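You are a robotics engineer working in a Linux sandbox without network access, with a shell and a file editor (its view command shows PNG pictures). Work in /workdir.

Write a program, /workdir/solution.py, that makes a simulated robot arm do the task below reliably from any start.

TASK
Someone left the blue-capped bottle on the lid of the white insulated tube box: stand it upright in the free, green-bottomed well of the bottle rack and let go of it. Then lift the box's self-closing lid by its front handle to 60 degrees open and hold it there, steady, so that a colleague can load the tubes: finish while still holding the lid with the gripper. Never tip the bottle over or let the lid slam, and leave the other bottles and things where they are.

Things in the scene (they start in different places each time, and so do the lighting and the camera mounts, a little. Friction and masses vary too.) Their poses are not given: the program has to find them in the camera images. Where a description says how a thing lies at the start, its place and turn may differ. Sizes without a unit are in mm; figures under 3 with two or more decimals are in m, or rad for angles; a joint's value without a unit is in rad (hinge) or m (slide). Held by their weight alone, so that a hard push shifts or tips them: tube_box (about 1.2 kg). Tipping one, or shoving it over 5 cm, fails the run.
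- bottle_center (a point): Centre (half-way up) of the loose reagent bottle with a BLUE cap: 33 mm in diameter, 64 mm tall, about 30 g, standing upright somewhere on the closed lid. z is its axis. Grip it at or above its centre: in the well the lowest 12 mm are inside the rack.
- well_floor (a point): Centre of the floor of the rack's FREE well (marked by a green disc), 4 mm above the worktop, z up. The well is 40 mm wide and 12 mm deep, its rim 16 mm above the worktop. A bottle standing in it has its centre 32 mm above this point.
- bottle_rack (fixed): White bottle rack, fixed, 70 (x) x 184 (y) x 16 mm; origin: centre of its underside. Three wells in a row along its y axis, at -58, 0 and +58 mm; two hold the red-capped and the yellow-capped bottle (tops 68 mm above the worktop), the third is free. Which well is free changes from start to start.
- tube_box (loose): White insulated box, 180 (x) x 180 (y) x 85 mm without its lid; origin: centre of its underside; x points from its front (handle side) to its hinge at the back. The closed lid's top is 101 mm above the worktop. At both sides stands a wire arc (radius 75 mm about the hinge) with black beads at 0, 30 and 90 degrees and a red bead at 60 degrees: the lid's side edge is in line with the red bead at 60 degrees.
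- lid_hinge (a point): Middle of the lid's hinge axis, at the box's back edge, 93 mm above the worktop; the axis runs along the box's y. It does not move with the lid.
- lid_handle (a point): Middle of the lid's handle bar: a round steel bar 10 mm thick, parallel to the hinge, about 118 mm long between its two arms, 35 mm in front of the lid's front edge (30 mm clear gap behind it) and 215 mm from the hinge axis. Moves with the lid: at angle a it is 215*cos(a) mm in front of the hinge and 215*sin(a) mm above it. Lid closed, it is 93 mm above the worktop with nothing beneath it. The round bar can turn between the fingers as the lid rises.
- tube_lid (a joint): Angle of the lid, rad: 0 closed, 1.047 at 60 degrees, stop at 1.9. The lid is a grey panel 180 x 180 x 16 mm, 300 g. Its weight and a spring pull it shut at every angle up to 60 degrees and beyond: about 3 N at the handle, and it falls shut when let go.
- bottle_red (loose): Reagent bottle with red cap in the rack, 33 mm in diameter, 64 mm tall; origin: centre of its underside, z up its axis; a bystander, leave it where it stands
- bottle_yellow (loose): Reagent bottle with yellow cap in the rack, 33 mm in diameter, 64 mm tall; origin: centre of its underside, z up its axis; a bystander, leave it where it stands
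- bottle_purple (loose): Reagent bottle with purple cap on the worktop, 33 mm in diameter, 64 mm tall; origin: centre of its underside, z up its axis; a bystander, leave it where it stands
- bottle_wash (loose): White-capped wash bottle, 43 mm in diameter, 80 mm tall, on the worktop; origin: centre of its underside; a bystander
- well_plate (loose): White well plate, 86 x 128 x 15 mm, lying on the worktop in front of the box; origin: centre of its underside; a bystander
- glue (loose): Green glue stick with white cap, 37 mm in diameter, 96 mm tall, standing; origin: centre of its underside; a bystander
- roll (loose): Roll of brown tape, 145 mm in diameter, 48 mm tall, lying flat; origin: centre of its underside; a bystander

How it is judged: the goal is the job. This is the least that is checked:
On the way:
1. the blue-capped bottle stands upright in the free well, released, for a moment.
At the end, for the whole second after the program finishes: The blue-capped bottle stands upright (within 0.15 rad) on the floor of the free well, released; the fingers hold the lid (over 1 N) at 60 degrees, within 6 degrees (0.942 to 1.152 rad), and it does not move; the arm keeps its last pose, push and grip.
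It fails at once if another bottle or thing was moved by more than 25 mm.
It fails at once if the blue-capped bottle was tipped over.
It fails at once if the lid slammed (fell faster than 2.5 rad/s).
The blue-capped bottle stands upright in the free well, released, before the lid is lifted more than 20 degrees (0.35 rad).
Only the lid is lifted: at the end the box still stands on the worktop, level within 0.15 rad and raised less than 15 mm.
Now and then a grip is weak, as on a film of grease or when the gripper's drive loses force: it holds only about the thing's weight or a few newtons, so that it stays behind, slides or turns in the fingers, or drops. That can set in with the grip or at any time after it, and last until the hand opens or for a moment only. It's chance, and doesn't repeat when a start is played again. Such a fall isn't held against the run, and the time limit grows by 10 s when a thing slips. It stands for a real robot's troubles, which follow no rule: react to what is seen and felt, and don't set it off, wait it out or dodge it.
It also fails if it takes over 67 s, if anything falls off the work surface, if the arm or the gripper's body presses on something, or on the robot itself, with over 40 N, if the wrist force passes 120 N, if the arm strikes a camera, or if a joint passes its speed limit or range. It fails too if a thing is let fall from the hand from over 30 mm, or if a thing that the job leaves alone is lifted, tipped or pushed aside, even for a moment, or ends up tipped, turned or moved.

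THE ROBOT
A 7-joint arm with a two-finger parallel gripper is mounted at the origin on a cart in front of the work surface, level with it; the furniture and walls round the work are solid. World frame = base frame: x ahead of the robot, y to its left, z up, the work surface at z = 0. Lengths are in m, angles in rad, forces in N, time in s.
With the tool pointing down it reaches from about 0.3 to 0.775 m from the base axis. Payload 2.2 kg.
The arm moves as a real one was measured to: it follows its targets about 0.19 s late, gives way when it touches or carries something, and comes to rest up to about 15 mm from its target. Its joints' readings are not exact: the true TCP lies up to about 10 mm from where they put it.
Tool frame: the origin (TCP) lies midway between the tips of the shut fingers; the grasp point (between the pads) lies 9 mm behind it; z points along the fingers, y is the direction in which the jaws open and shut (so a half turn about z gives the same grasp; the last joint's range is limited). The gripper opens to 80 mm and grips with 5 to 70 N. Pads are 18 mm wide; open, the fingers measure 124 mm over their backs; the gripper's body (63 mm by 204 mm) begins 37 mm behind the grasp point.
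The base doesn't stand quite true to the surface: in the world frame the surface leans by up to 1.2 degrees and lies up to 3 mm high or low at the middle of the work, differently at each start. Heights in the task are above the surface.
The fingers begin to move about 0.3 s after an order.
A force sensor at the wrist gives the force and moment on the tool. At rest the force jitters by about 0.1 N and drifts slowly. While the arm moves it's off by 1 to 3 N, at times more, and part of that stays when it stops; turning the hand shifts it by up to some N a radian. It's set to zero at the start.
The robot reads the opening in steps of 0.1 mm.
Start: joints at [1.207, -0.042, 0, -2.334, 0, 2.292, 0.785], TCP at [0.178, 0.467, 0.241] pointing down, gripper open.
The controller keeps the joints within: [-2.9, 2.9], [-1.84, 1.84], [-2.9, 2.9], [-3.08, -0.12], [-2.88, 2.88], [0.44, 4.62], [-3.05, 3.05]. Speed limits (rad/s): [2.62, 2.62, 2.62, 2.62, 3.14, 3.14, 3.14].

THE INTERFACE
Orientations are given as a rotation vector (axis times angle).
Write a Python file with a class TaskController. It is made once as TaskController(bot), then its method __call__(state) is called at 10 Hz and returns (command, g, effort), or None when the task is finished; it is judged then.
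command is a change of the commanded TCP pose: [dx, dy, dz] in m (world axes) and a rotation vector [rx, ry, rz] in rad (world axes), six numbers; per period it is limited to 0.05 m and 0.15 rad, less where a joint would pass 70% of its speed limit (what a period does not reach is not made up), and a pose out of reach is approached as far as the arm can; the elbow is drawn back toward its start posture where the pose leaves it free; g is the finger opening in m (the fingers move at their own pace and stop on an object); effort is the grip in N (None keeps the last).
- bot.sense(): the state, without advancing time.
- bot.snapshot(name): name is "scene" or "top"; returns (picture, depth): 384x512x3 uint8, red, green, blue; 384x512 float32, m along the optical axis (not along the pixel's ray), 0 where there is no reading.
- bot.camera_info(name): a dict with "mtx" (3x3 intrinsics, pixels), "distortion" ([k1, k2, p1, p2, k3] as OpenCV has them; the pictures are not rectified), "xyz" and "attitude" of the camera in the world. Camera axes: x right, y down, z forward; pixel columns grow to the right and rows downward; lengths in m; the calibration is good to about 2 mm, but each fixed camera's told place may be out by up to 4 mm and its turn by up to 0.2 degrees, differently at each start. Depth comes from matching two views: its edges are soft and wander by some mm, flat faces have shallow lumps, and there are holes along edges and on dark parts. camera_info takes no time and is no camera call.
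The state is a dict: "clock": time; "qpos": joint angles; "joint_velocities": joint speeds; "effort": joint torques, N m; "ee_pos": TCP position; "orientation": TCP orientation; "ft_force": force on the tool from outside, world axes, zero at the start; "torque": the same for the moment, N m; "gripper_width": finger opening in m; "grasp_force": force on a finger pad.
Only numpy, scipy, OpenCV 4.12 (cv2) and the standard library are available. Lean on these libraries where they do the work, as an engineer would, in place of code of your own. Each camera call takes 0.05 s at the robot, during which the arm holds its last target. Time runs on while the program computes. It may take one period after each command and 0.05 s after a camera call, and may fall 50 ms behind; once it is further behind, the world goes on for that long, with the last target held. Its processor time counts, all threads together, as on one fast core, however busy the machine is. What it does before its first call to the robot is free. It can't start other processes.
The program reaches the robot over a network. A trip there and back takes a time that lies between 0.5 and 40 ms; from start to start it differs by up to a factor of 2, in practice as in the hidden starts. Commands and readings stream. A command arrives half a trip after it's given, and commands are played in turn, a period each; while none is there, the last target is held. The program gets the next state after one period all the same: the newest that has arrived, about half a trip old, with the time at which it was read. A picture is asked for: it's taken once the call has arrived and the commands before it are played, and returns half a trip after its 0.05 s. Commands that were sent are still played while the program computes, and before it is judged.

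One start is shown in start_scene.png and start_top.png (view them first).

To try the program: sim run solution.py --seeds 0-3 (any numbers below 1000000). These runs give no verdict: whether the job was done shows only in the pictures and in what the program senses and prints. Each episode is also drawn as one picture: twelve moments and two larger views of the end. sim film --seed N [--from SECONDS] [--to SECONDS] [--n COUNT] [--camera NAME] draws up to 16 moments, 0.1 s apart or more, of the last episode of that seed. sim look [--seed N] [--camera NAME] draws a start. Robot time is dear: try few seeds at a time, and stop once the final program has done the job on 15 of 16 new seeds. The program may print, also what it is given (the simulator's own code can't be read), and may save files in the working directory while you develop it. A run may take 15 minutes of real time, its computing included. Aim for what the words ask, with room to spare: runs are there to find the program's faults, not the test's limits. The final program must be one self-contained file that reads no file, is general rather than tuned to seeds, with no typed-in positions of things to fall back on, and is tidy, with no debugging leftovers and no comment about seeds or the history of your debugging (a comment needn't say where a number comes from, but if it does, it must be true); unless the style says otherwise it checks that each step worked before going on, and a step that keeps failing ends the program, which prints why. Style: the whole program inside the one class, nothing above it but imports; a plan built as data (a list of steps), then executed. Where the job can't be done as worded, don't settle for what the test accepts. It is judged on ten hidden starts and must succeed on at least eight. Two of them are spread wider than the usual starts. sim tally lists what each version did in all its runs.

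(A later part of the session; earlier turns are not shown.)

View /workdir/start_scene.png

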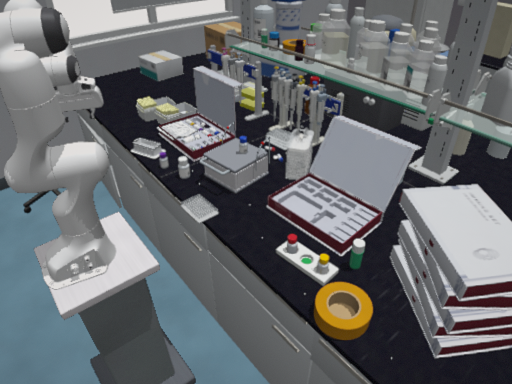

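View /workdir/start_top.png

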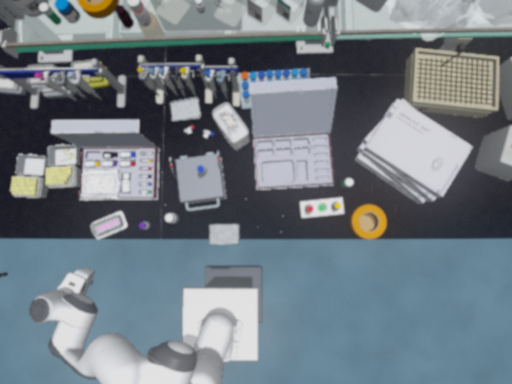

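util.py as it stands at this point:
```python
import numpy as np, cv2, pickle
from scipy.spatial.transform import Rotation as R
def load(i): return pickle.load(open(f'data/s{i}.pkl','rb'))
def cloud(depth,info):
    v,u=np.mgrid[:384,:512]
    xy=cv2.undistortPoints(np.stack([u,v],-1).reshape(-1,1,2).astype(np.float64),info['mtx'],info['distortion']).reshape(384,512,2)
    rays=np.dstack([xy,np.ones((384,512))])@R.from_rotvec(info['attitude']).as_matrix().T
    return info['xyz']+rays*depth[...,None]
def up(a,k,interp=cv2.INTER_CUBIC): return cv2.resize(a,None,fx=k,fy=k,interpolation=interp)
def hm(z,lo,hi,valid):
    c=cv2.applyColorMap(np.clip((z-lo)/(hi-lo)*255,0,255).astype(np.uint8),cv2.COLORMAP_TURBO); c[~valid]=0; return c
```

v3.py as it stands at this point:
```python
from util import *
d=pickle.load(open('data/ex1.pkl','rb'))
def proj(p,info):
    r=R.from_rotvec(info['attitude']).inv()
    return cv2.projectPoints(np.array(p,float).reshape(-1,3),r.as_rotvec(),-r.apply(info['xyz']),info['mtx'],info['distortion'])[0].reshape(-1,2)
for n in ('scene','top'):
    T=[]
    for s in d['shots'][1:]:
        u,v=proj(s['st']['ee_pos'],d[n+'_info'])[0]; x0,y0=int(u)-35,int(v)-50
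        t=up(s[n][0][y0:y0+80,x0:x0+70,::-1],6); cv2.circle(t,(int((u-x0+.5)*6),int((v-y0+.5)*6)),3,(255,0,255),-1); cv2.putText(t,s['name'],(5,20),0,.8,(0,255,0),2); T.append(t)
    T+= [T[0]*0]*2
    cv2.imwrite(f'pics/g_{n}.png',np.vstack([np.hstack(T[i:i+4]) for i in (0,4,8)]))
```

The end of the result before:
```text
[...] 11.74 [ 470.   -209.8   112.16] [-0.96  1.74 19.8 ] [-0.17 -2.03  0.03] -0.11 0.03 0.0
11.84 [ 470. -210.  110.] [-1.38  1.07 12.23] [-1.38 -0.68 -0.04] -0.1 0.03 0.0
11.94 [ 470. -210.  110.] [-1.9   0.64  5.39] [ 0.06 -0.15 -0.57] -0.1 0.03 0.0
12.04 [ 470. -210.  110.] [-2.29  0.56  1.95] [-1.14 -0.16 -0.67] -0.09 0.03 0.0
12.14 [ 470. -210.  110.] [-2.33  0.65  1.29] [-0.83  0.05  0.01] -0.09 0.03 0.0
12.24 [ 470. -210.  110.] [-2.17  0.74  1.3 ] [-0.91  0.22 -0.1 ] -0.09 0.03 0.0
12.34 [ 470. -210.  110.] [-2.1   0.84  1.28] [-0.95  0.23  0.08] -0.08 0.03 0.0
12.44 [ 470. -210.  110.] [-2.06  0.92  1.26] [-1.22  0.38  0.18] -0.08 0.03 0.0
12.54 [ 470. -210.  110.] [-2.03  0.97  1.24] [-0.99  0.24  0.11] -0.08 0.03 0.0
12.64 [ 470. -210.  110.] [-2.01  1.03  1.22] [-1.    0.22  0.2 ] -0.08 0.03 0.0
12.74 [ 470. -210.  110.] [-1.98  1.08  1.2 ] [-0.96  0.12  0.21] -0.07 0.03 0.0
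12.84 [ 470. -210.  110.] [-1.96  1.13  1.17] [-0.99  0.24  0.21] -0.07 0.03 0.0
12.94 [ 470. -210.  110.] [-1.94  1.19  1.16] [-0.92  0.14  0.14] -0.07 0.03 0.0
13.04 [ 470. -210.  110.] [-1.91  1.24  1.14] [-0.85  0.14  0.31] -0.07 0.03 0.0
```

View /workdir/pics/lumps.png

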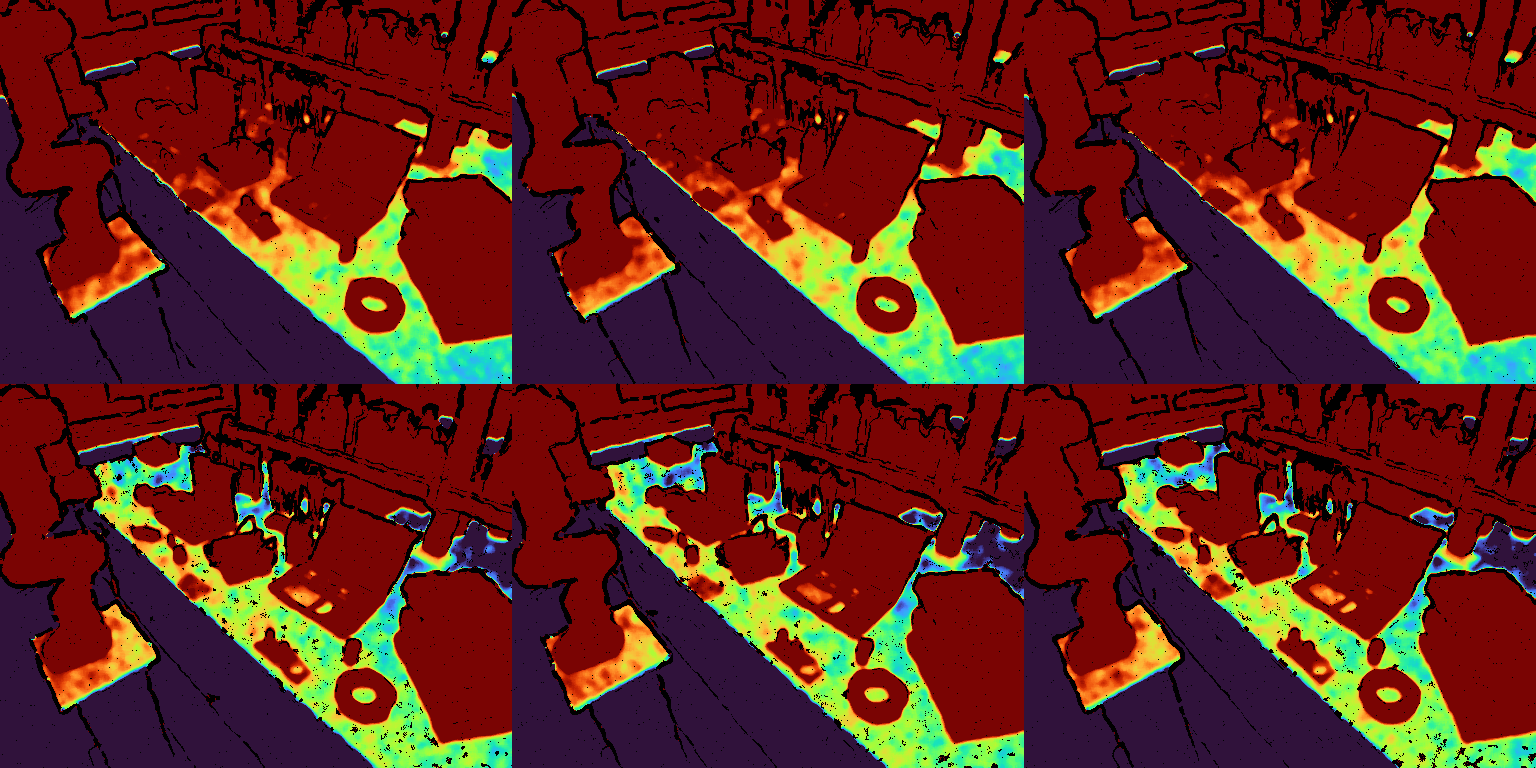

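```bash
cd /workdir; cat > ex2.py <<'E'
import numpy as np, pickle
from scipy.spatial.transform import Rotation as R
def ori(yaw,tilt=0,roll=0):
    return R.from_euler('z',yaw)*R.from_euler('y',-tilt)*R.from_euler('x',roll)*R.from_matrix([[0,1,0],[1,0,0],[0,0,-1]])
class TaskController:
    def __init__(s, bot):
        s.bot=bot; s.st=bot.sense(); s.p=s.st['ee_pos'].copy(); s.r=R.from_rotvec(s.st['orientation']); s.g=.08
        s.log=[]; s.shots=[]; s.gen=s.run(); s.cam=bot.camera_info('scene')['xyz']
    def move(s,p,r,T):
        p0,r0=s.p.copy(),s.r; dr=(r*r0.inv()).as_rotvec(); n=int(T*10)
        for i in range(1,n+1):
            t=i/n; u=t*t*(3-2*t); pn=p0+(np.array(p)-p0)*u; rn=R.from_rotvec(dr*u)*r0
            c=np.r_[pn-s.p,(rn*s.r.inv()).as_rotvec()]; s.p,s.r=pn,rn
            yield c
    def wait(s,T):
        for i in range(int(T*10)): yield np.zeros(6)
    def servo(s,p,r,T,k):
        L=[]
        for i in range(int(T*10)):
            e=np.r_[np.array(p)-s.st['ee_pos'],(r*R.from_rotvec(s.st['orientation']).inv()).as_rotvec()]
            L.append('%.1f/%.1f'%(np.linalg.norm(e[:3])*1e3,np.degrees(np.linalg.norm(e[3:]))))
            c=e*k; s.p=s.p+c[:3]; s.r=R.from_rotvec(c[3:])*s.r
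            yield c
        print(k,' '.join(L))
    def shot(s,name):
        s.shots.append(dict(name=name,st=s.st,top=s.bot.snapshot('top'),scene=s.bot.snapshot('scene'),scene2=s.bot.snapshot('scene')))
        print(name,'err mm',((s.st['ee_pos']-s.p)*1e3).round(1),'rot',np.degrees((R.from_rotvec(s.st['orientation'])*s.r.inv()).as_rotvec()).round(2),'F',s.st['ft_force'].round(2),'q',s.st['qpos'].round(2))
    def run(s):
        s.shot('start')
        for name,p,dy,g,T,k in [('a',(.58,.045,.22),0,.08,3,.2),('b',(.5,.0,.22),0,.08,1,.3),('c',(.42,-.15,.13),0,.08,1.5,.3),('d',(.42,-.3,.12),0,.08,1.5,.4),
              ('e',(.25,-.5,.33),0,.08,2,.3),('f',(.25,-.5,.33),.5,.08,1,.3),('g',(.25,-.5,.33),-.5,.04,1.5,.4),('h',(.25,-.5,.33),0,.0,1,.2)]:
            s.g=g; v=np.array(p)-s.cam; r=ori(np.arctan2(v[1],v[0])-np.pi/2+dy)
            yield from s.move(p,r,T); yield from s.wait(.3); yield from s.servo(p,r,2,k); s.shot(name)
        pickle.dump(dict(log=s.log,shots=s.shots,top_info=s.bot.camera_info('top'),scene_info=s.bot.camera_info('scene')),open('data/ex2.pkl','wb'))
    def __call__(s,st):
        s.st=st; s.log.append((st,s.p.copy(),s.r.as_rotvec()))
        c=next(s.gen,None)
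        return None if c is None else (c,s.g,20)
E
sim run ex2.py --seeds 1
cat >> util.py <<'E'
def proj(p,info):
    r=R.from_rotvec(info['attitude']).inv()
    return cv2.projectPoints(np.array(p,float).reshape(-1,3),r.as_rotvec(),-r.apply(info['xyz']),info['mtx'],info['distortion'])[0].reshape(-1,2)
E
cat > v3.py <<'E'
from util import *
d=pickle.load(open('data/ex2.pkl','rb'))
# orthographic view of the hand's side face (tool x=-0.03), 4 px per mm/1.5
T=[];U=[]
for s in d['shots'][1:]:
    r=R.from_rotvec(s['st']['orientation']); p=s['st']['ee_pos']
    z,y=np.mgrid[-160:20:.6,-130:130:.6]*1e-3
    uv=proj(p+r.apply(np.stack([y*0-.03,y,z],-1).reshape(-1,3)),d['scene_info']).reshape(*y.shape,2).astype(np.float32)
    T.append(cv2.remap(s['scene'][0][...,::-1],uv,None,cv2.INTER_CUBIC))
    P=r.inv().apply((cloud(s['scene'][1],d['scene_info'])-p).reshape(-1,3)).reshape(384,512,3)
    U.append(cv2.remap(hm(P[...,0],-.05,0,s['scene'][1]>0),uv,None,0))
cv2.imwrite('pics/g.png',np.vstack([np.hstack(T[:4]),np.hstack(U[:4]),np.hstack(T[4:]),np.hstack(U[4:])]))
E
python3 v3.py
```

View /workdir/pics/g.png

```text
seed 1: ran (33.9 s)
  peaks (forces smoothed over 0.04 s; joint_speed as a share of its limit): {'wrist_N': 0.66, 'joint_speed': 0.31}
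  printed:
    start err mm [0. 0. 0.] rot [0. 0. 0.] F [0. 0. 0.] q [ 1.21 -0.04  0.   -2.33  0.    2.29  0.79]
    0.2 2.8/1.5 1.8/1.4 1.2/1.2 1.0/1.0 1.1/0.8 1.1/0.6 1.0/0.4 0.7/0.3 0.5/0.3 0.6/0.3 0.9/0.4 1.2/0.5 1.4/0.6 1.6/0.6 1.8/0.7 1.8/0.7 1.6/0.6 1.4/0.6 1.2/0.5 1.2/0.5
    a err mm [ 0.7  1.2 -1.3] rot [ 0.8  -1.03  0.14] F [-0.42  0.12  0.06] q [ 0.23  0.22 -0.16 -2.06  0.05  2.27 -0.16]
    0.3 5.1/1.4 4.8/1.3 4.9/1.2 4.6/0.9 3.8/0.5 2.5/0.3 1.1/0.0 0.7/0.1 1.6/0.2 2.2/0.3 2.4/0.3 2.4/0.3 2.4/0.3 2.4/0.3 2.4/0.3 2.4/0.3 2.4/0.3 2.4/0.3 2.4/0.3 2.4/0.3
    b err mm [-1.9  0.6  3.1] rot [ 0.26  0.13 -0.23] F [-0.2  -0.12  0.05] q [ 0.07 -0.02 -0.07 -2.36 -0.    2.35 -0.23]
    0.3 3.3/0.9 3.2/0.9 3.3/0.8 3.1/0.6 2.3/0.4 1.2/0.3 0.2/0.2 0.6/0.1 1.0/0.1 1.1/0.1 1.1/0.2 1.1/0.2 1.1/0.2 1.1/0.2 1.1/0.2 1.1/0.2 1.1/0.2 1.2/0.2 1.2/0.2 1.2/0.2
    c err mm [-1.3  0.4  0.5] rot [0.02 0.42 0.29] F [-0.18 -0.19  0.1 ] q [-0.26  0.05 -0.08 -2.58  0.02  2.64 -0.57]
    0.4 2.0/1.5 1.6/1.5 1.6/1.2 1.8/0.8 1.6/0.3 1.0/0.2 0.3/0.4 1.1/0.4 1.6/0.5 1.6/0.5 1.6/0.6 1.7/0.6 1.9/0.6 2.0/0.6 2.0/0.6 1.8/0.6 1.7/0.6 1.7/0.6 1.6/0.6 1.6/0.5
    d err mm [ 4.4 -2.  -3.9] rot [1.21 0.53 0.63] F [-0.73 -0.34  0.44] q [-0.55  0.24 -0.07 -2.34  0.04  2.57 -0.76]
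    0.3 2.9/1.6 3.4/1.6 3.9/1.4 3.9/1.0 3.0/0.6 1.7/0.3 0.5/0.1 0.6/0.2 1.3/0.2 1.5/0.3 1.4/0.3 1.3/0.3 1.3/0.3 1.2/0.3 1.2/0.3 1.2/0.3 1.3/0.3 1.3/0.3 1.3/0.3 1.3/0.3
    e err mm [ 4.3 -1.8 -1.5] rot [-0.21 -0.69 -0.  ] F [-0.45 -0.33 -0.02] q [-1.01  0.03 -0.1  -2.    0.    2.03 -1.24]
    0.3 2.5/0.9 2.6/0.7 2.5/0.6 2.1/0.4 1.6/0.3 1.3/0.2 1.3/0.2 1.4/0.3 1.4/0.3 1.3/0.3 1.2/0.2 1.2/0.2 1.1/0.2 0.8/0.3 0.7/0.3 0.6/0.2 0.6/0.2 0.6/0.2 0.6/0.2 0.5/0.2
    f err mm [ 3.4 -2.  -0.2] rot [0.97 0.1  0.18] F [0.39 0.49 0.02] q [-1.07  0.02 -0.03 -2.01  0.    2.03 -1.74]
    0.4 1.3/1.3 1.2/1.1 1.1/0.8 0.8/0.4 0.5/0.1 0.5/0.2 0.5/0.4 0.5/0.5 0.5/0.4 0.5/0.4 0.7/0.4 0.9/0.3 1.0/0.3 1.0/0.3 0.9/0.4 0.8/0.4 0.7/0.4 0.6/0.4 0.5/0.4 0.5/0.4
    g err mm [2.6 4.1 0.7] rot [-0.17 -0.85 -0.93] F [-1.2  -0.38 -0.07] q [-1.09  0.02 -0.02 -2.01  0.    2.03 -0.73]
    0.2 2.2/0.8 2.3/0.7 2.2/0.5 2.0/0.4 1.6/0.3 1.1/0.2 0.8/0.1 0.6/0.1 0.5/0.1 0.4/0.1 0.4/0.1 0.4/0.1 0.4/0.1 0.5/0.1 0.5/0.1 0.5/0.1 0.5/0.1 0.5/0.1 0.5/0.1 0.5/0.1
    h err mm [1.8 1.1 2.2] rot [-0.55 -0.08 -0.43] F [-0.45 -0.03  0.1 ] q [-1.1   0.02 -0.01 -2.01 -0.    2.03 -1.24]
seed 1 drawn, picture: /workdir/pics/film_8_1.png
1 run
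```

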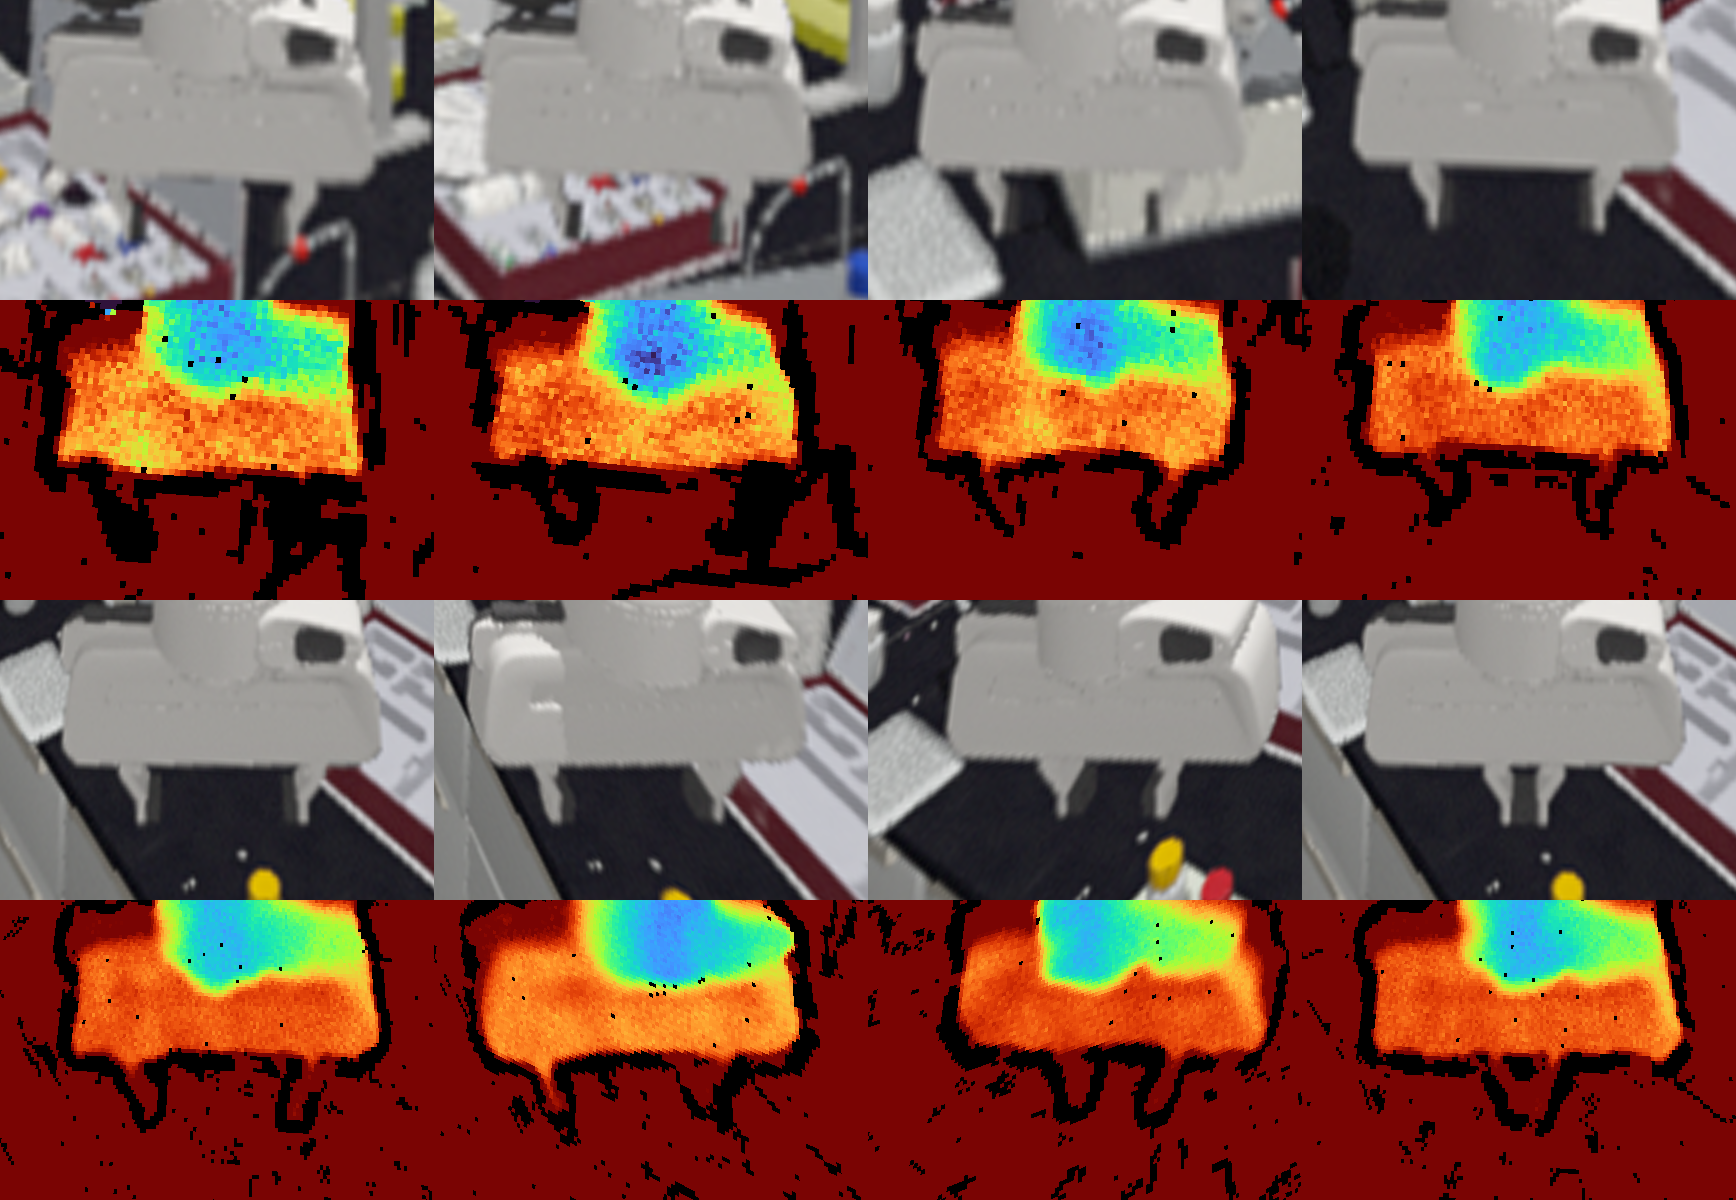

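```bash
cd /workdir; cp data/ex2.pkl data/ex2a.pkl; python3 - <<'E'
s=open('ex2.py').read()
a=s.index("[('a'"); b=s.index("]:\n",a)
s=s[:a]+"[('a',(.45,-.1,.28),0,.08,3,.2),('b',(.3,-.42,.27),0,.08,2,.2),('c',(.3,-.42,.27),.8,.08,1.2,.2),('d',(.3,-.42,.27),0,.03,1.2,.2),('e',(.3,-.42,.27),-.6,.08,1.2,.2),('f',(.3,-.42,.27),-3.14+.5,.08,2.5,.2),('g',(.3,-.42,.27),-3.14,.08,1,.2),('h',(.3,-.42,.27),-3.14-.3,.08,1,.2)"+s[b:]
s=s.replace('s.servo(p,r,2,k)','s.servo(p,r,.8,k)')
open('ex2.py','w').write(s)
E
sim run ex2.py --seeds 3 | grep -v '^    0\.'; python3 v3.py
```

View /workdir/pics/g.png

```text
seed 3: ran (24.87 s)
  peaks (forces smoothed over 0.04 s; joint_speed as a share of its limit): {'wrist_N': 0.72, 'joint_speed': 0.38}
  printed:
    start err mm [0. 0. 0.] rot [0. 0. 0.] F [0. 0. 0.] q [ 1.21 -0.04  0.   -2.33  0.    2.29  0.79]
    a err mm [-0.1 -1.  -0.5] rot [-1.11 -1.36 -0.25] F [-0.13  0.06 -0.25] q [ 0.16 -0.23 -0.37 -2.41 -0.1   2.2  -0.33]
    b err mm [-3.8  5.3  2.4] rot [-0.12  1.02 -0.2 ] F [ 0.02 -0.3  -0.68] q [-0.61 -0.04 -0.34 -2.25 -0.02  2.21 -1.04]
    c err mm [ 0.2 -0.6  1.2] rot [-0.52  0.77 -0.28] F [-0.36  0.22 -0.37] q [-0.79 -0.04 -0.16 -2.25 -0.02  2.21 -1.85]
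    d err mm [-1.1 -1.5  1.9] rot [-0.58  0.75  1.36] F [ 0.05 -0.13 -0.41] q [-0.89 -0.04 -0.06 -2.25 -0.01  2.21 -1.05]
    e err mm [-0.6 -1.2  2. ] rot [-0.44  0.54  1.29] F [-0.2  -0.49 -0.71] q [-0.92 -0.04 -0.03 -2.25 -0.01  2.21 -0.46]
    f err mm [-0.8 -1.3  2. ] rot [-0.56  0.7   1.43] F [-0.43 -0.99 -0.34] q [-0.96 -0.04  0.01 -2.25 -0.01  2.21  1.58]
    g err mm [-0.4 -1.1  2. ] rot [-0.47  0.57  1.38] F [-1.   -0.66 -0.35] q [-0.96 -0.04  0.01 -2.25 -0.01  2.21  2.08]
    h err mm [-0.4 -1.1  2. ] rot [-0.47  0.57  1.39] F [-0.48 -0.43 -0.13] q [-0.96 -0.04  0.01 -2.25 -0.01  2.21  2.38]
seed 3 drawn, picture: /workdir/pics/film_9_3.png
1 run
```

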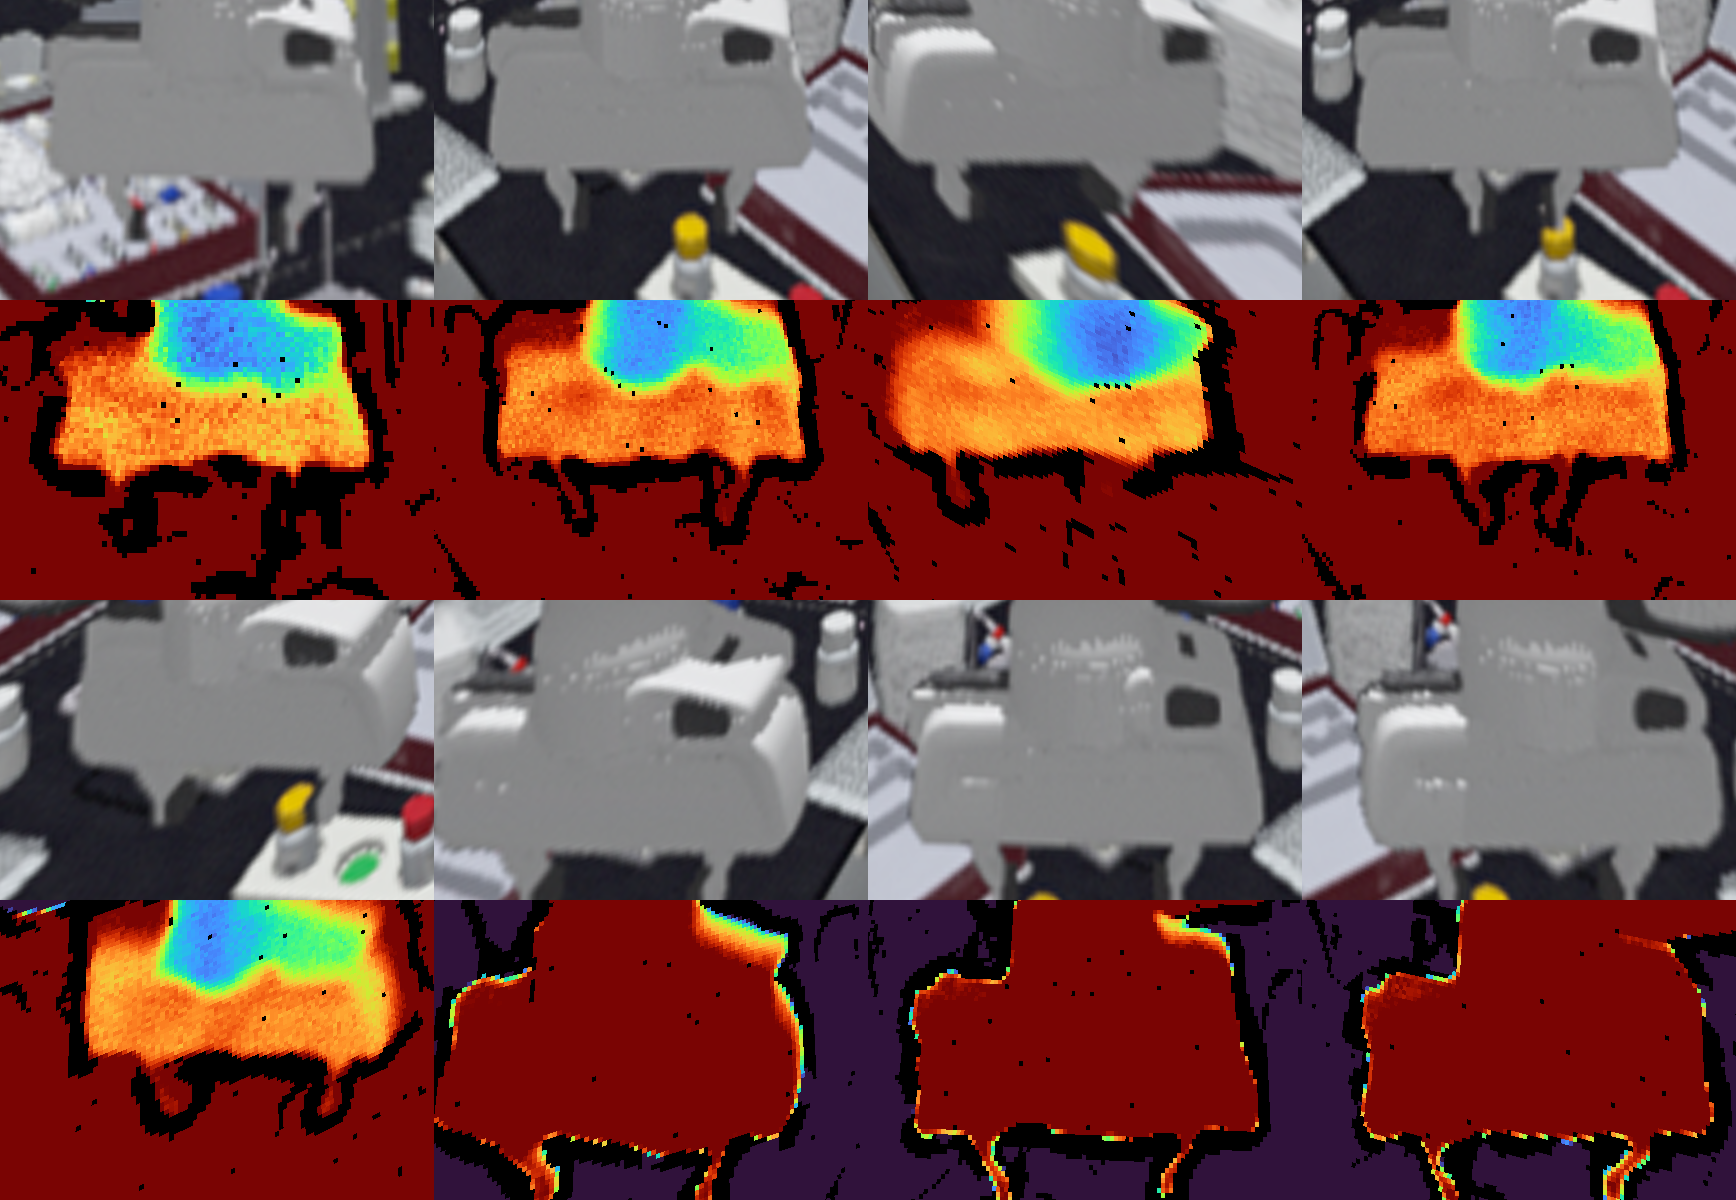

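```bash
cd /workdir; cat > cal.py <<'E'
from util import *
from scipy.optimize import least_squares
np.set_printoptions(precision=2,suppress=True,linewidth=170)
def markpx(img,info,p,r,side):
    g=img.astype(np.float32).mean(2); u,v=proj(p+r.apply([side*.025,.057,-.124]),info)[0]
    k=8; x0,y0=int(u)-14,int(v)-12; c=up(g[y0:y0+24,x0:x0+28],k)
    n,lab,st,ce=cv2.connectedComponentsWithStats((c<(np.median(c[c>90])+55)/2).astype(np.uint8))
    j=1+np.argmin(np.hypot(*(ce[1:]-[14*k,12*k]).T)+1e3*(st[1:,4]<10*k*k))
    return (ce[j]+.5)/k-.5+[x0,y0], st[j,4]/k/k
def face(s,info,p,r,side):
    out=[]
    for key in ('scene','scene2'):
        P=r.inv().apply((cloud(s[key][1],info)-p).reshape(-1,3))
        m=(abs(P[:,1])<.075)&(P[:,2]>-.09)&(P[:,2]<-.06)&(abs(P[:,0]-side*.018)<.02); out.append(np.median(P[m,0]))
    return np.mean(out)
obs=[]
for f,names,grp in (('ex2','bcdefgh',0),('ex2a','efgh',1)):
    d=pickle.load(open(f'data/{f}.pkl','rb')); info=d['scene_info']
    for s in d['shots']:
        if s['name'] not in names: continue
        r=R.from_rotvec(s['st']['orientation']); p=s['st']['ee_pos']; side=np.sign(r.inv().apply(info['xyz']-p)[0])
        uv,a=markpx(s['scene'][0],info,p,r,side)
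        if f=='ex2' and s['name']=='c': continue
        obs.append((grp,s,info,p,r,side,uv,face(s,info,p,r,side),a))
def res(x):
    o=[]
    for grp,s,info,p,r,side,uv,fx,a in obs:
        t=x[3+3*grp:6+3*grp]*1e-3
        o+=list((proj(p+t+r.apply([side*x[0]*1e-3,x[1]*1e-3,-.124]),info)[0]-uv)*2)+[(fx-r.inv().apply(t)[0])*1e3-side*x[2]]
    return o
r=least_squares(res,[25,57,18,0,0,0,0,0,0]); print(r.x); print(r.fun.reshape(-1,3)); x=r.x
T=[]
for grp,s,info,p,r,side,uv,fx,a in obs:
    if s['name'] not in ('bdg','eh')[grp]: continue
    p=p+x[3+3*grp:6+3*grp]*1e-3
    z,y=np.mgrid[-150:20:.25,-70:90:.25]*1e-3
    ims=[]
    for xx,(a,b) in ((x[0]*1e-3,(0,240)),(.009,(400,680))):
        uv=proj(p+r.apply(np.stack([y*0+side*xx,y,z],-1).reshape(-1,3)),info).reshape(*y.shape,2).astype(np.float32)
        im=cv2.remap(s['scene'][0][...,::-1],uv,None,cv2.INTER_CUBIC)
        for k in range(-150,20,10): im[(k+150)*4,::4]=(0,255,0) if k else (0,0,255)
        for k in range(-70,90,10): im[::4,(k+70)*4]=(0,255,0) if k else (0,0,255)
        ims.append(im[a:b])
    T.append(np.vstack(ims))
T.append(T[0]*0)
cv2.imwrite('pics/g.png',np.vstack([np.hstack(T[:3]),np.hstack(T[3:6])]))
E
python3 cal.py
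```

View /workdir/pics/g.png

```text
[32.65 58.3  18.1   3.29  5.58  6.13  7.98  4.88  4.43]
[[ 0.07 -0.13 -0.08]
 [ 0.25 -0.11  0.15]
 [ 0.35 -0.8   0.57]
 [ 0.32 -0.46  0.59]
 [-0.03  0.64  0.01]
 [-0.37  0.93  0.05]
 [ 0.05  0.03  0.16]
 [-0.03  0.92 -0.61]
 [ 0.16 -0.87  0.4 ]
 [ 0.23 -0.04  0.04]]
```

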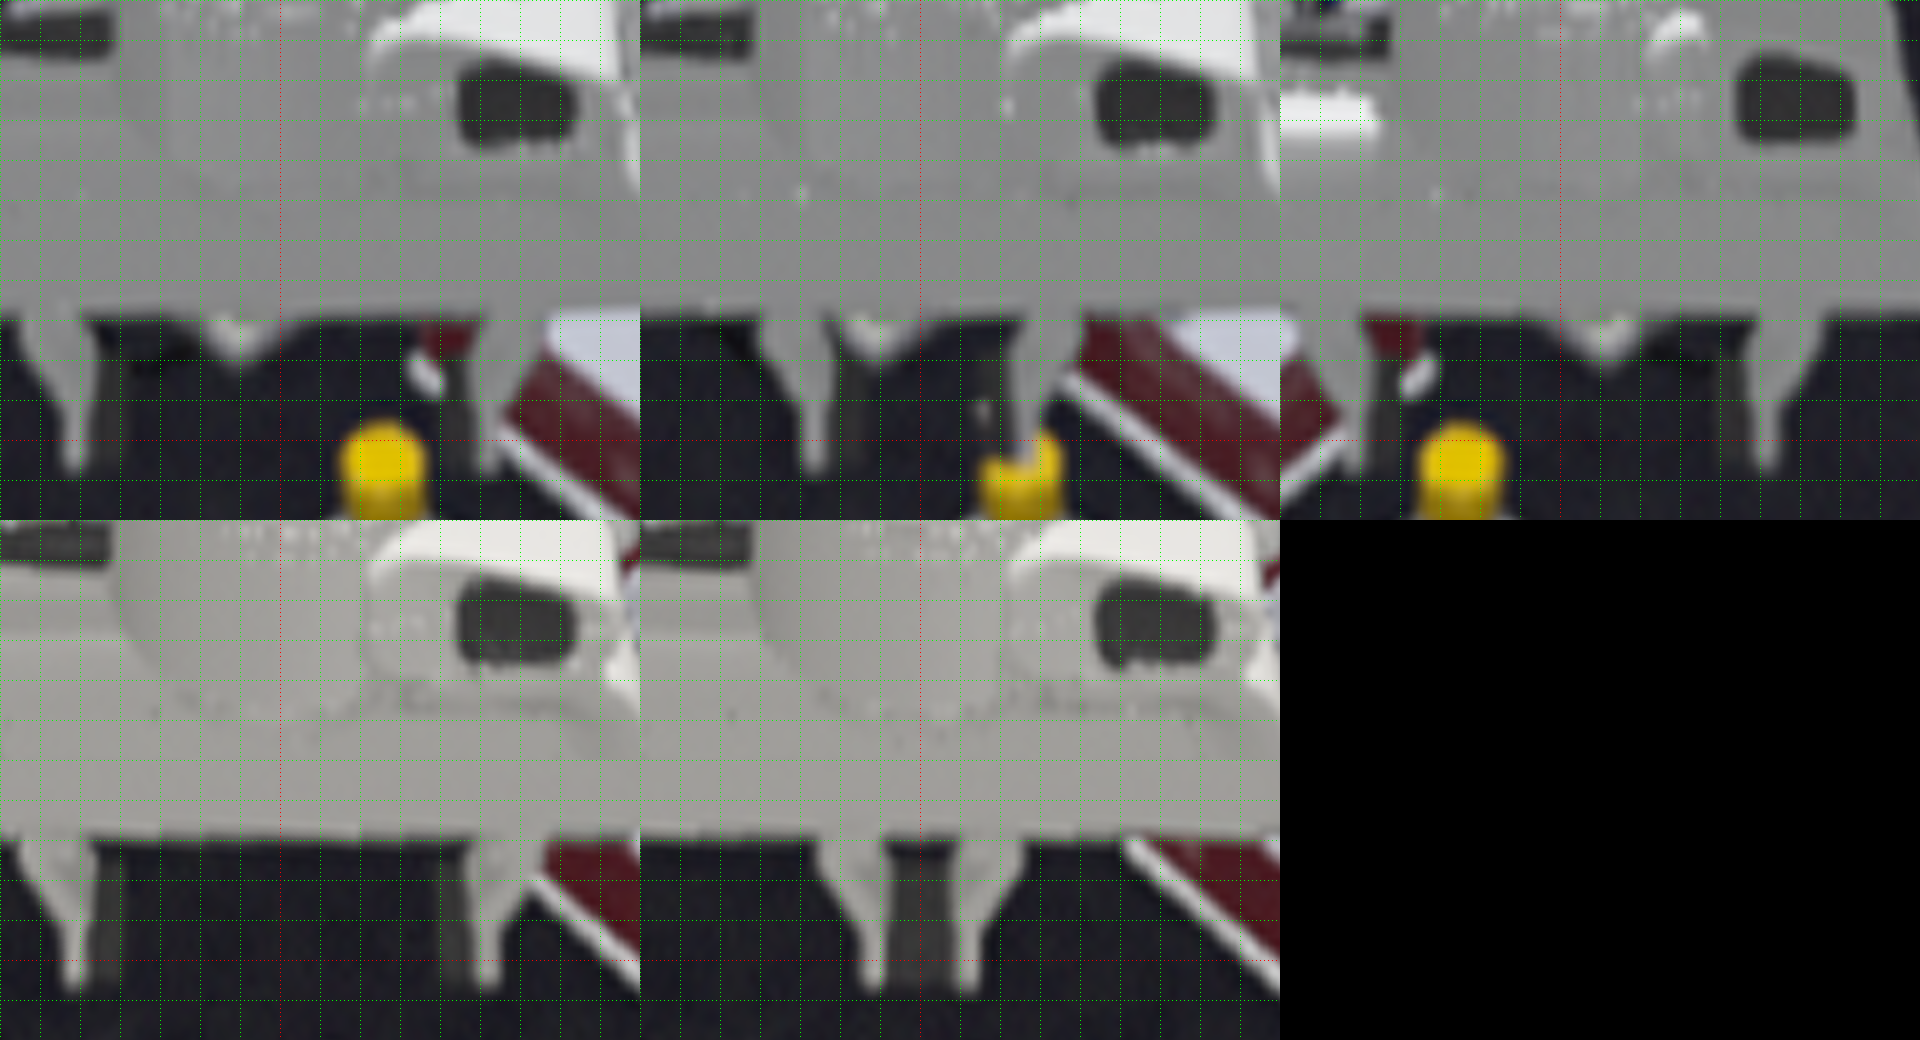

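```bash
cd /workdir; cat > per.py <<'E'
from util import *
from scipy.optimize import least_squares
from scipy import ndimage
np.set_printoptions(precision=1,suppress=True,linewidth=170)
HUE=dict(blue=226,red=355,yellow=50,green=138)
class Cam:
    def __init__(s,info,shots):
        s.info=dict(info); s.rgb=np.mean([x[0] for x in shots],0).astype(np.float32); D=np.array([x[1] for x in shots]); s.d=np.where((D>0).all(0),D.mean(0),np.nan)
        P=cloud(s.d,info)
        m=(abs(P[...,2])<.035)&(P[...,0]>.38)&(P[...,0]<.8)&(abs(P[...,1]+.1)<.45)&(s.rgb.max(2)<80)
        m=ndimage.binary_erosion(m,np.ones((3,3))); p=P[m]; c=p.mean(0); A=np.c_[p[:,:2]-c[:2],np.ones(len(p))]
        x=least_squares(lambda k:A@k-p[:,2],np.zeros(3),loss='cauchy',f_scale=.003).x
        lv=R.align_vectors([0,0,1],[-x[0],-x[1],1])[0]
        s.info['xyz']=lv.apply(info['xyz']-[c[0],c[1],x[2]])+[c[0],c[1],0]; s.info['attitude']=(lv*R.from_rotvec(info['attitude'])).as_rotvec()
        s.P=cloud(s.d,s.info)
    def hit(s,uv,z):
        xy=cv2.undistortPoints(np.array(uv,float).reshape(-1,1,2),s.info['mtx'],s.info['distortion']).reshape(-1,2)
        r=R.from_rotvec(s.info['attitude']).apply(np.c_[xy,np.ones(len(xy))]); o=s.info['xyz']
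        return np.squeeze(o+r*((z-o[2])/r[:,2:]))
    def tint(s,name):
        hsv=cv2.cvtColor(s.rgb,cv2.COLOR_RGB2HSV); return hsv[...,1]*hsv[...,2]*(abs((hsv[...,0]-HUE[name]+180)%360-180)<22)
    def blobs(s,name):
        t=s.tint(name); n,lab,st,ce=cv2.connectedComponentsWithStats((t>60).astype(np.uint8))
        return [(ce[j],np.nanmedian(s.P[lab==j],0),st[j,4]) for j in range(1,n) if 3<=st[j,4]<200 and np.isfinite(s.P[lab==j]).any()]
    def fine(s,name,uv,h=11):
        k=6;c=cv2.getRectSubPix(s.tint(name),(2*h+1,2*h+1),tuple(map(float,uv))); c=up(c,k)
        n,lab,st,ce=cv2.connectedComponentsWithStats((c>50).astype(np.uint8)); j=1+np.argmin(np.hypot(*(ce[1:]-(h+.5)*k).T))
        lev=np.percentile(c[lab==j],70)*.45
        n,lab2,st,ce=cv2.connectedComponentsWithStats((c>lev).astype(np.uint8)); j=np.bincount(lab2[lab==j])[1:].argmax()+1
        return (ce[j]+.5)/k-.5-h+uv, st[j,2:4]/k
T=[]
for i in range(6):
    d=load(i); top=Cam(d['top_info'],d['top']); sc=Cam(d['scene_info'],d['scene']); print('seed',i)
    b=[x for x in top.blobs('blue') if .13<x[1][2]<.19 and x[1][0]<.75 and x[2]>12]; assert len(b)==1,b
    g=[x for x in top.blobs('green') if x[1][2]<.018 and x[2]>8]; 
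    well=top.hit(top.fine('green',g[0][0])[0],.004)
    pts={'blue':top.hit(top.fine('blue',b[0][0])[0],.101+.058)}
    for c in('red','yellow'):
        q=min(top.blobs(c),key=lambda x:np.linalg.norm(x[1]-well-[0,0,.055])); pts[c]=top.hit(top.fine(c,q[0])[0],.062)
    for c,p in pts.items():
        q=p-[0,0,.003]; uv,wh=sc.fine(c,proj(q,sc.info)[0]); e=sc.hit(uv,q[2]); rng=np.linalg.norm(q-sc.info['xyz']); el=np.arcsin((sc.info['xyz'][2]-q[2])/rng)
        zz=R.from_rotvec(sc.info['attitude']).inv().apply(q-sc.info['xyz'])[2]; W,L=wh*zz/366.6*1e3
        print('  ',c,p*1e3,'shift',(e-q)[:2]*1e3,'W %.1f h %.1f'%(W,(L-W*np.sin(el))/np.cos(el)),'dist to well %.1f'%(1e3*np.linalg.norm((p-well)[:2])))
    H=top.P[...,2]; m=ndimage.binary_opening((H>.085)&(H<.18)|np.isnan(H),np.ones((5,5))); lab,_=ndimage.label(m); m=lab==lab[int(b[0][0][1]),int(b[0][0][0])]
    xy=top.hit(np.argwhere(m)[:,::-1],.101)[:,:2]; (cx,cy),(w,h),a=cv2.minAreaRect(xy.astype(np.float32)); a=(a+45)%90-45
    print('   rect',np.array([cx,cy,w,h])*1e3,round(a,1)); rot=R.from_euler('z',a,degrees=True); c=np.array([cx,cy,0])
    bd=[]
    for sy in(1,-1):
        q=c+rot.apply([.0525,sy*.1,.158]); bd.append(top.hit(top.fine('red',proj(q,top.info)[0],6)[0],.158))
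    v=bd[0]-bd[1]; a=np.arctan2(-v[0],v[1]); rot=R.from_euler('z',a); c=np.mean(bd,0)-rot.apply([.0525,0,.158]); print('   beads',c*1e3,round(np.degrees(a),1),np.linalg.norm(v)*1e3)
    L=rot.inv().apply(sc.P.reshape(-1,3)-c); mm=(abs(L[:,0])<.07)&(abs(L[:,1])<.07)&(abs(L[:,2]-.101)<.012); print('   lid h',np.median(L[mm,2])*1e3)
    X,Y=np.mgrid[130:-170:-1,150:-150:-1]*1e-3
    uv=proj(c+rot.apply(np.stack([X,Y,X*0+.093],-1).reshape(-1,3)),top.info).reshape(*X.shape,2).astype(np.float32)
    im=cv2.remap(top.rgb,uv,None,cv2.INTER_CUBIC); 
    o=[]
    for sl in (slice(105,150),slice(150,195)):
        pr=im[240:270,sl].mean((1,2)); w=np.clip(pr-(pr.max()+pr.min())/2,0,None); o.append((w*X[240:270,0]).sum()/w.sum()*1e3)
    print('   bar',np.array(o))
    im=im.clip(0,255).astype(np.uint8); im[255,::4]=(255,0,0); im[::4,150]=(255,0,0);im[220,::4]=(255,0,0); T.append(up(im[...,::-1],2))
cv2.imwrite('pics/g.png',np.vstack([np.hstack(T[:3]),np.hstack(T[3:6])]))
E
python3 per.py
```

View /workdir/pics/g.png

```text
seed 0
   blue [578.5  49.8 159. ] shift [-4.4 -1.9] W 27.1 h 18.1 dist to well 276.2
   red [ 479.1 -149.5   62. ] shift [-2.3  1.2] W 28.1 h 15.9 dist to well 56.2
   yellow [ 463. -263.   62.] shift [-2.1 -0.7] W 27.3 h 17.4 dist to well 58.4
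   rect [616.4  68.  191.1 185.6] -11.8
   beads [615.6  73.6  -0. ] -6.4 193.31868461836208
   lid h 101.13019120552899
   bar [-124.3 -124.3]
seed 1
   blue [653.6  -4.5 159. ] shift [ 6.1 -3.8] W 28.7 h 16.0 dist to well 526.1
   red [ 409.6 -411.1   62. ] shift [ 7.4 -4.6] W 26.9 h 16.7 dist to well 58.6
   yellow [ 409.9 -350.4   62. ] shift [ 6.5 -3.7] W 27.9 h 16.3 dist to well 119.4
   rect [603.9  22.7 200.6 196.5] -12.0
   beads [604.4  31.7  -0. ] -16.3 192.32090470618516
   lid h 100.99687819499928
   bar [-124.6 -124.7]
seed 2
   blue [611.   88.3 159. ] shift [-2.5  8.9] W 27.5 h 16.5 dist to well 376.7
   red [ 419.6 -182.9   62. ] shift [-0.9  7.5] W 27.2 h 16.3 dist to well 56.3
   yellow [ 411.9 -124.2   62. ] shift [-2.7  8.7] W 27.9 h 16.3 dist to well 115.4
   rect [590.2 122.6 185.2 218.2] 8.4
   beads [591.8 116.8  -0. ] 14.5 192.98551474396746
   lid h 102.65612166952285
   bar [-123.9 -124. ]
seed 3
   blue [542.2  22.  159. ] shift [-0.5  1.8] W 29.4 h 14.1 dist to well 329.5
   red [ 512.  -358.4   62. ] shift [1.3 4.3] W 27.5 h 14.9 dist to well 54.8
   yellow [ 486.6 -246.8   62. ] shift [0.7 4.7] W 28.4 h 14.5 dist to well 59.5
   rect [601.5 -15.8 185.3 203.7] 2.6
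   beads [604.6 -20.4  -0. ] 4.6 195.9846972991357
   lid h 100.58298461657586
   bar [-125.3 -125. ]
seed 4
   blue [654.7   2.8 159. ] shift [3.  4.7] W 29.0 h 16.1 dist to well 399.5
   red [ 467.2 -305.8   62. ] shift [4.9 0.6] W 28.8 h 13.9 dist to well 57.3
   yellow [ 447.7 -250.8   62. ] shift [3.5 1.1] W 27.8 h 15.9 dist to well 115.7
   rect [608.3  -2.3 182.9 185.4] 5.6
   beads [605.3   6.9  -0. ] 7.6 194.86721958353735
   lid h 100.49862652114525
   bar [-123.7 -123.9]
seed 5
   blue [613.4 101.7 159. ] shift [-0.3 -0.6] W 25.9 h 17.0 dist to well 368.9
   red [ 476.6 -177.5   62. ] shift [3.5 2.3] W 29.4 h 13.3 dist to well 60.8
   yellow [ 464.2 -293.6   62. ] shift [3.7 0.6] W 26.9 h 15.4 dist to well 55.9
   rect [561.   97.3 219.4 197.8] -4.7
   beads [564.8 102.4  -0. ] -18.0 192.3980800363331
   lid h 103.45260017582167
   bar [-124. -125.]
```

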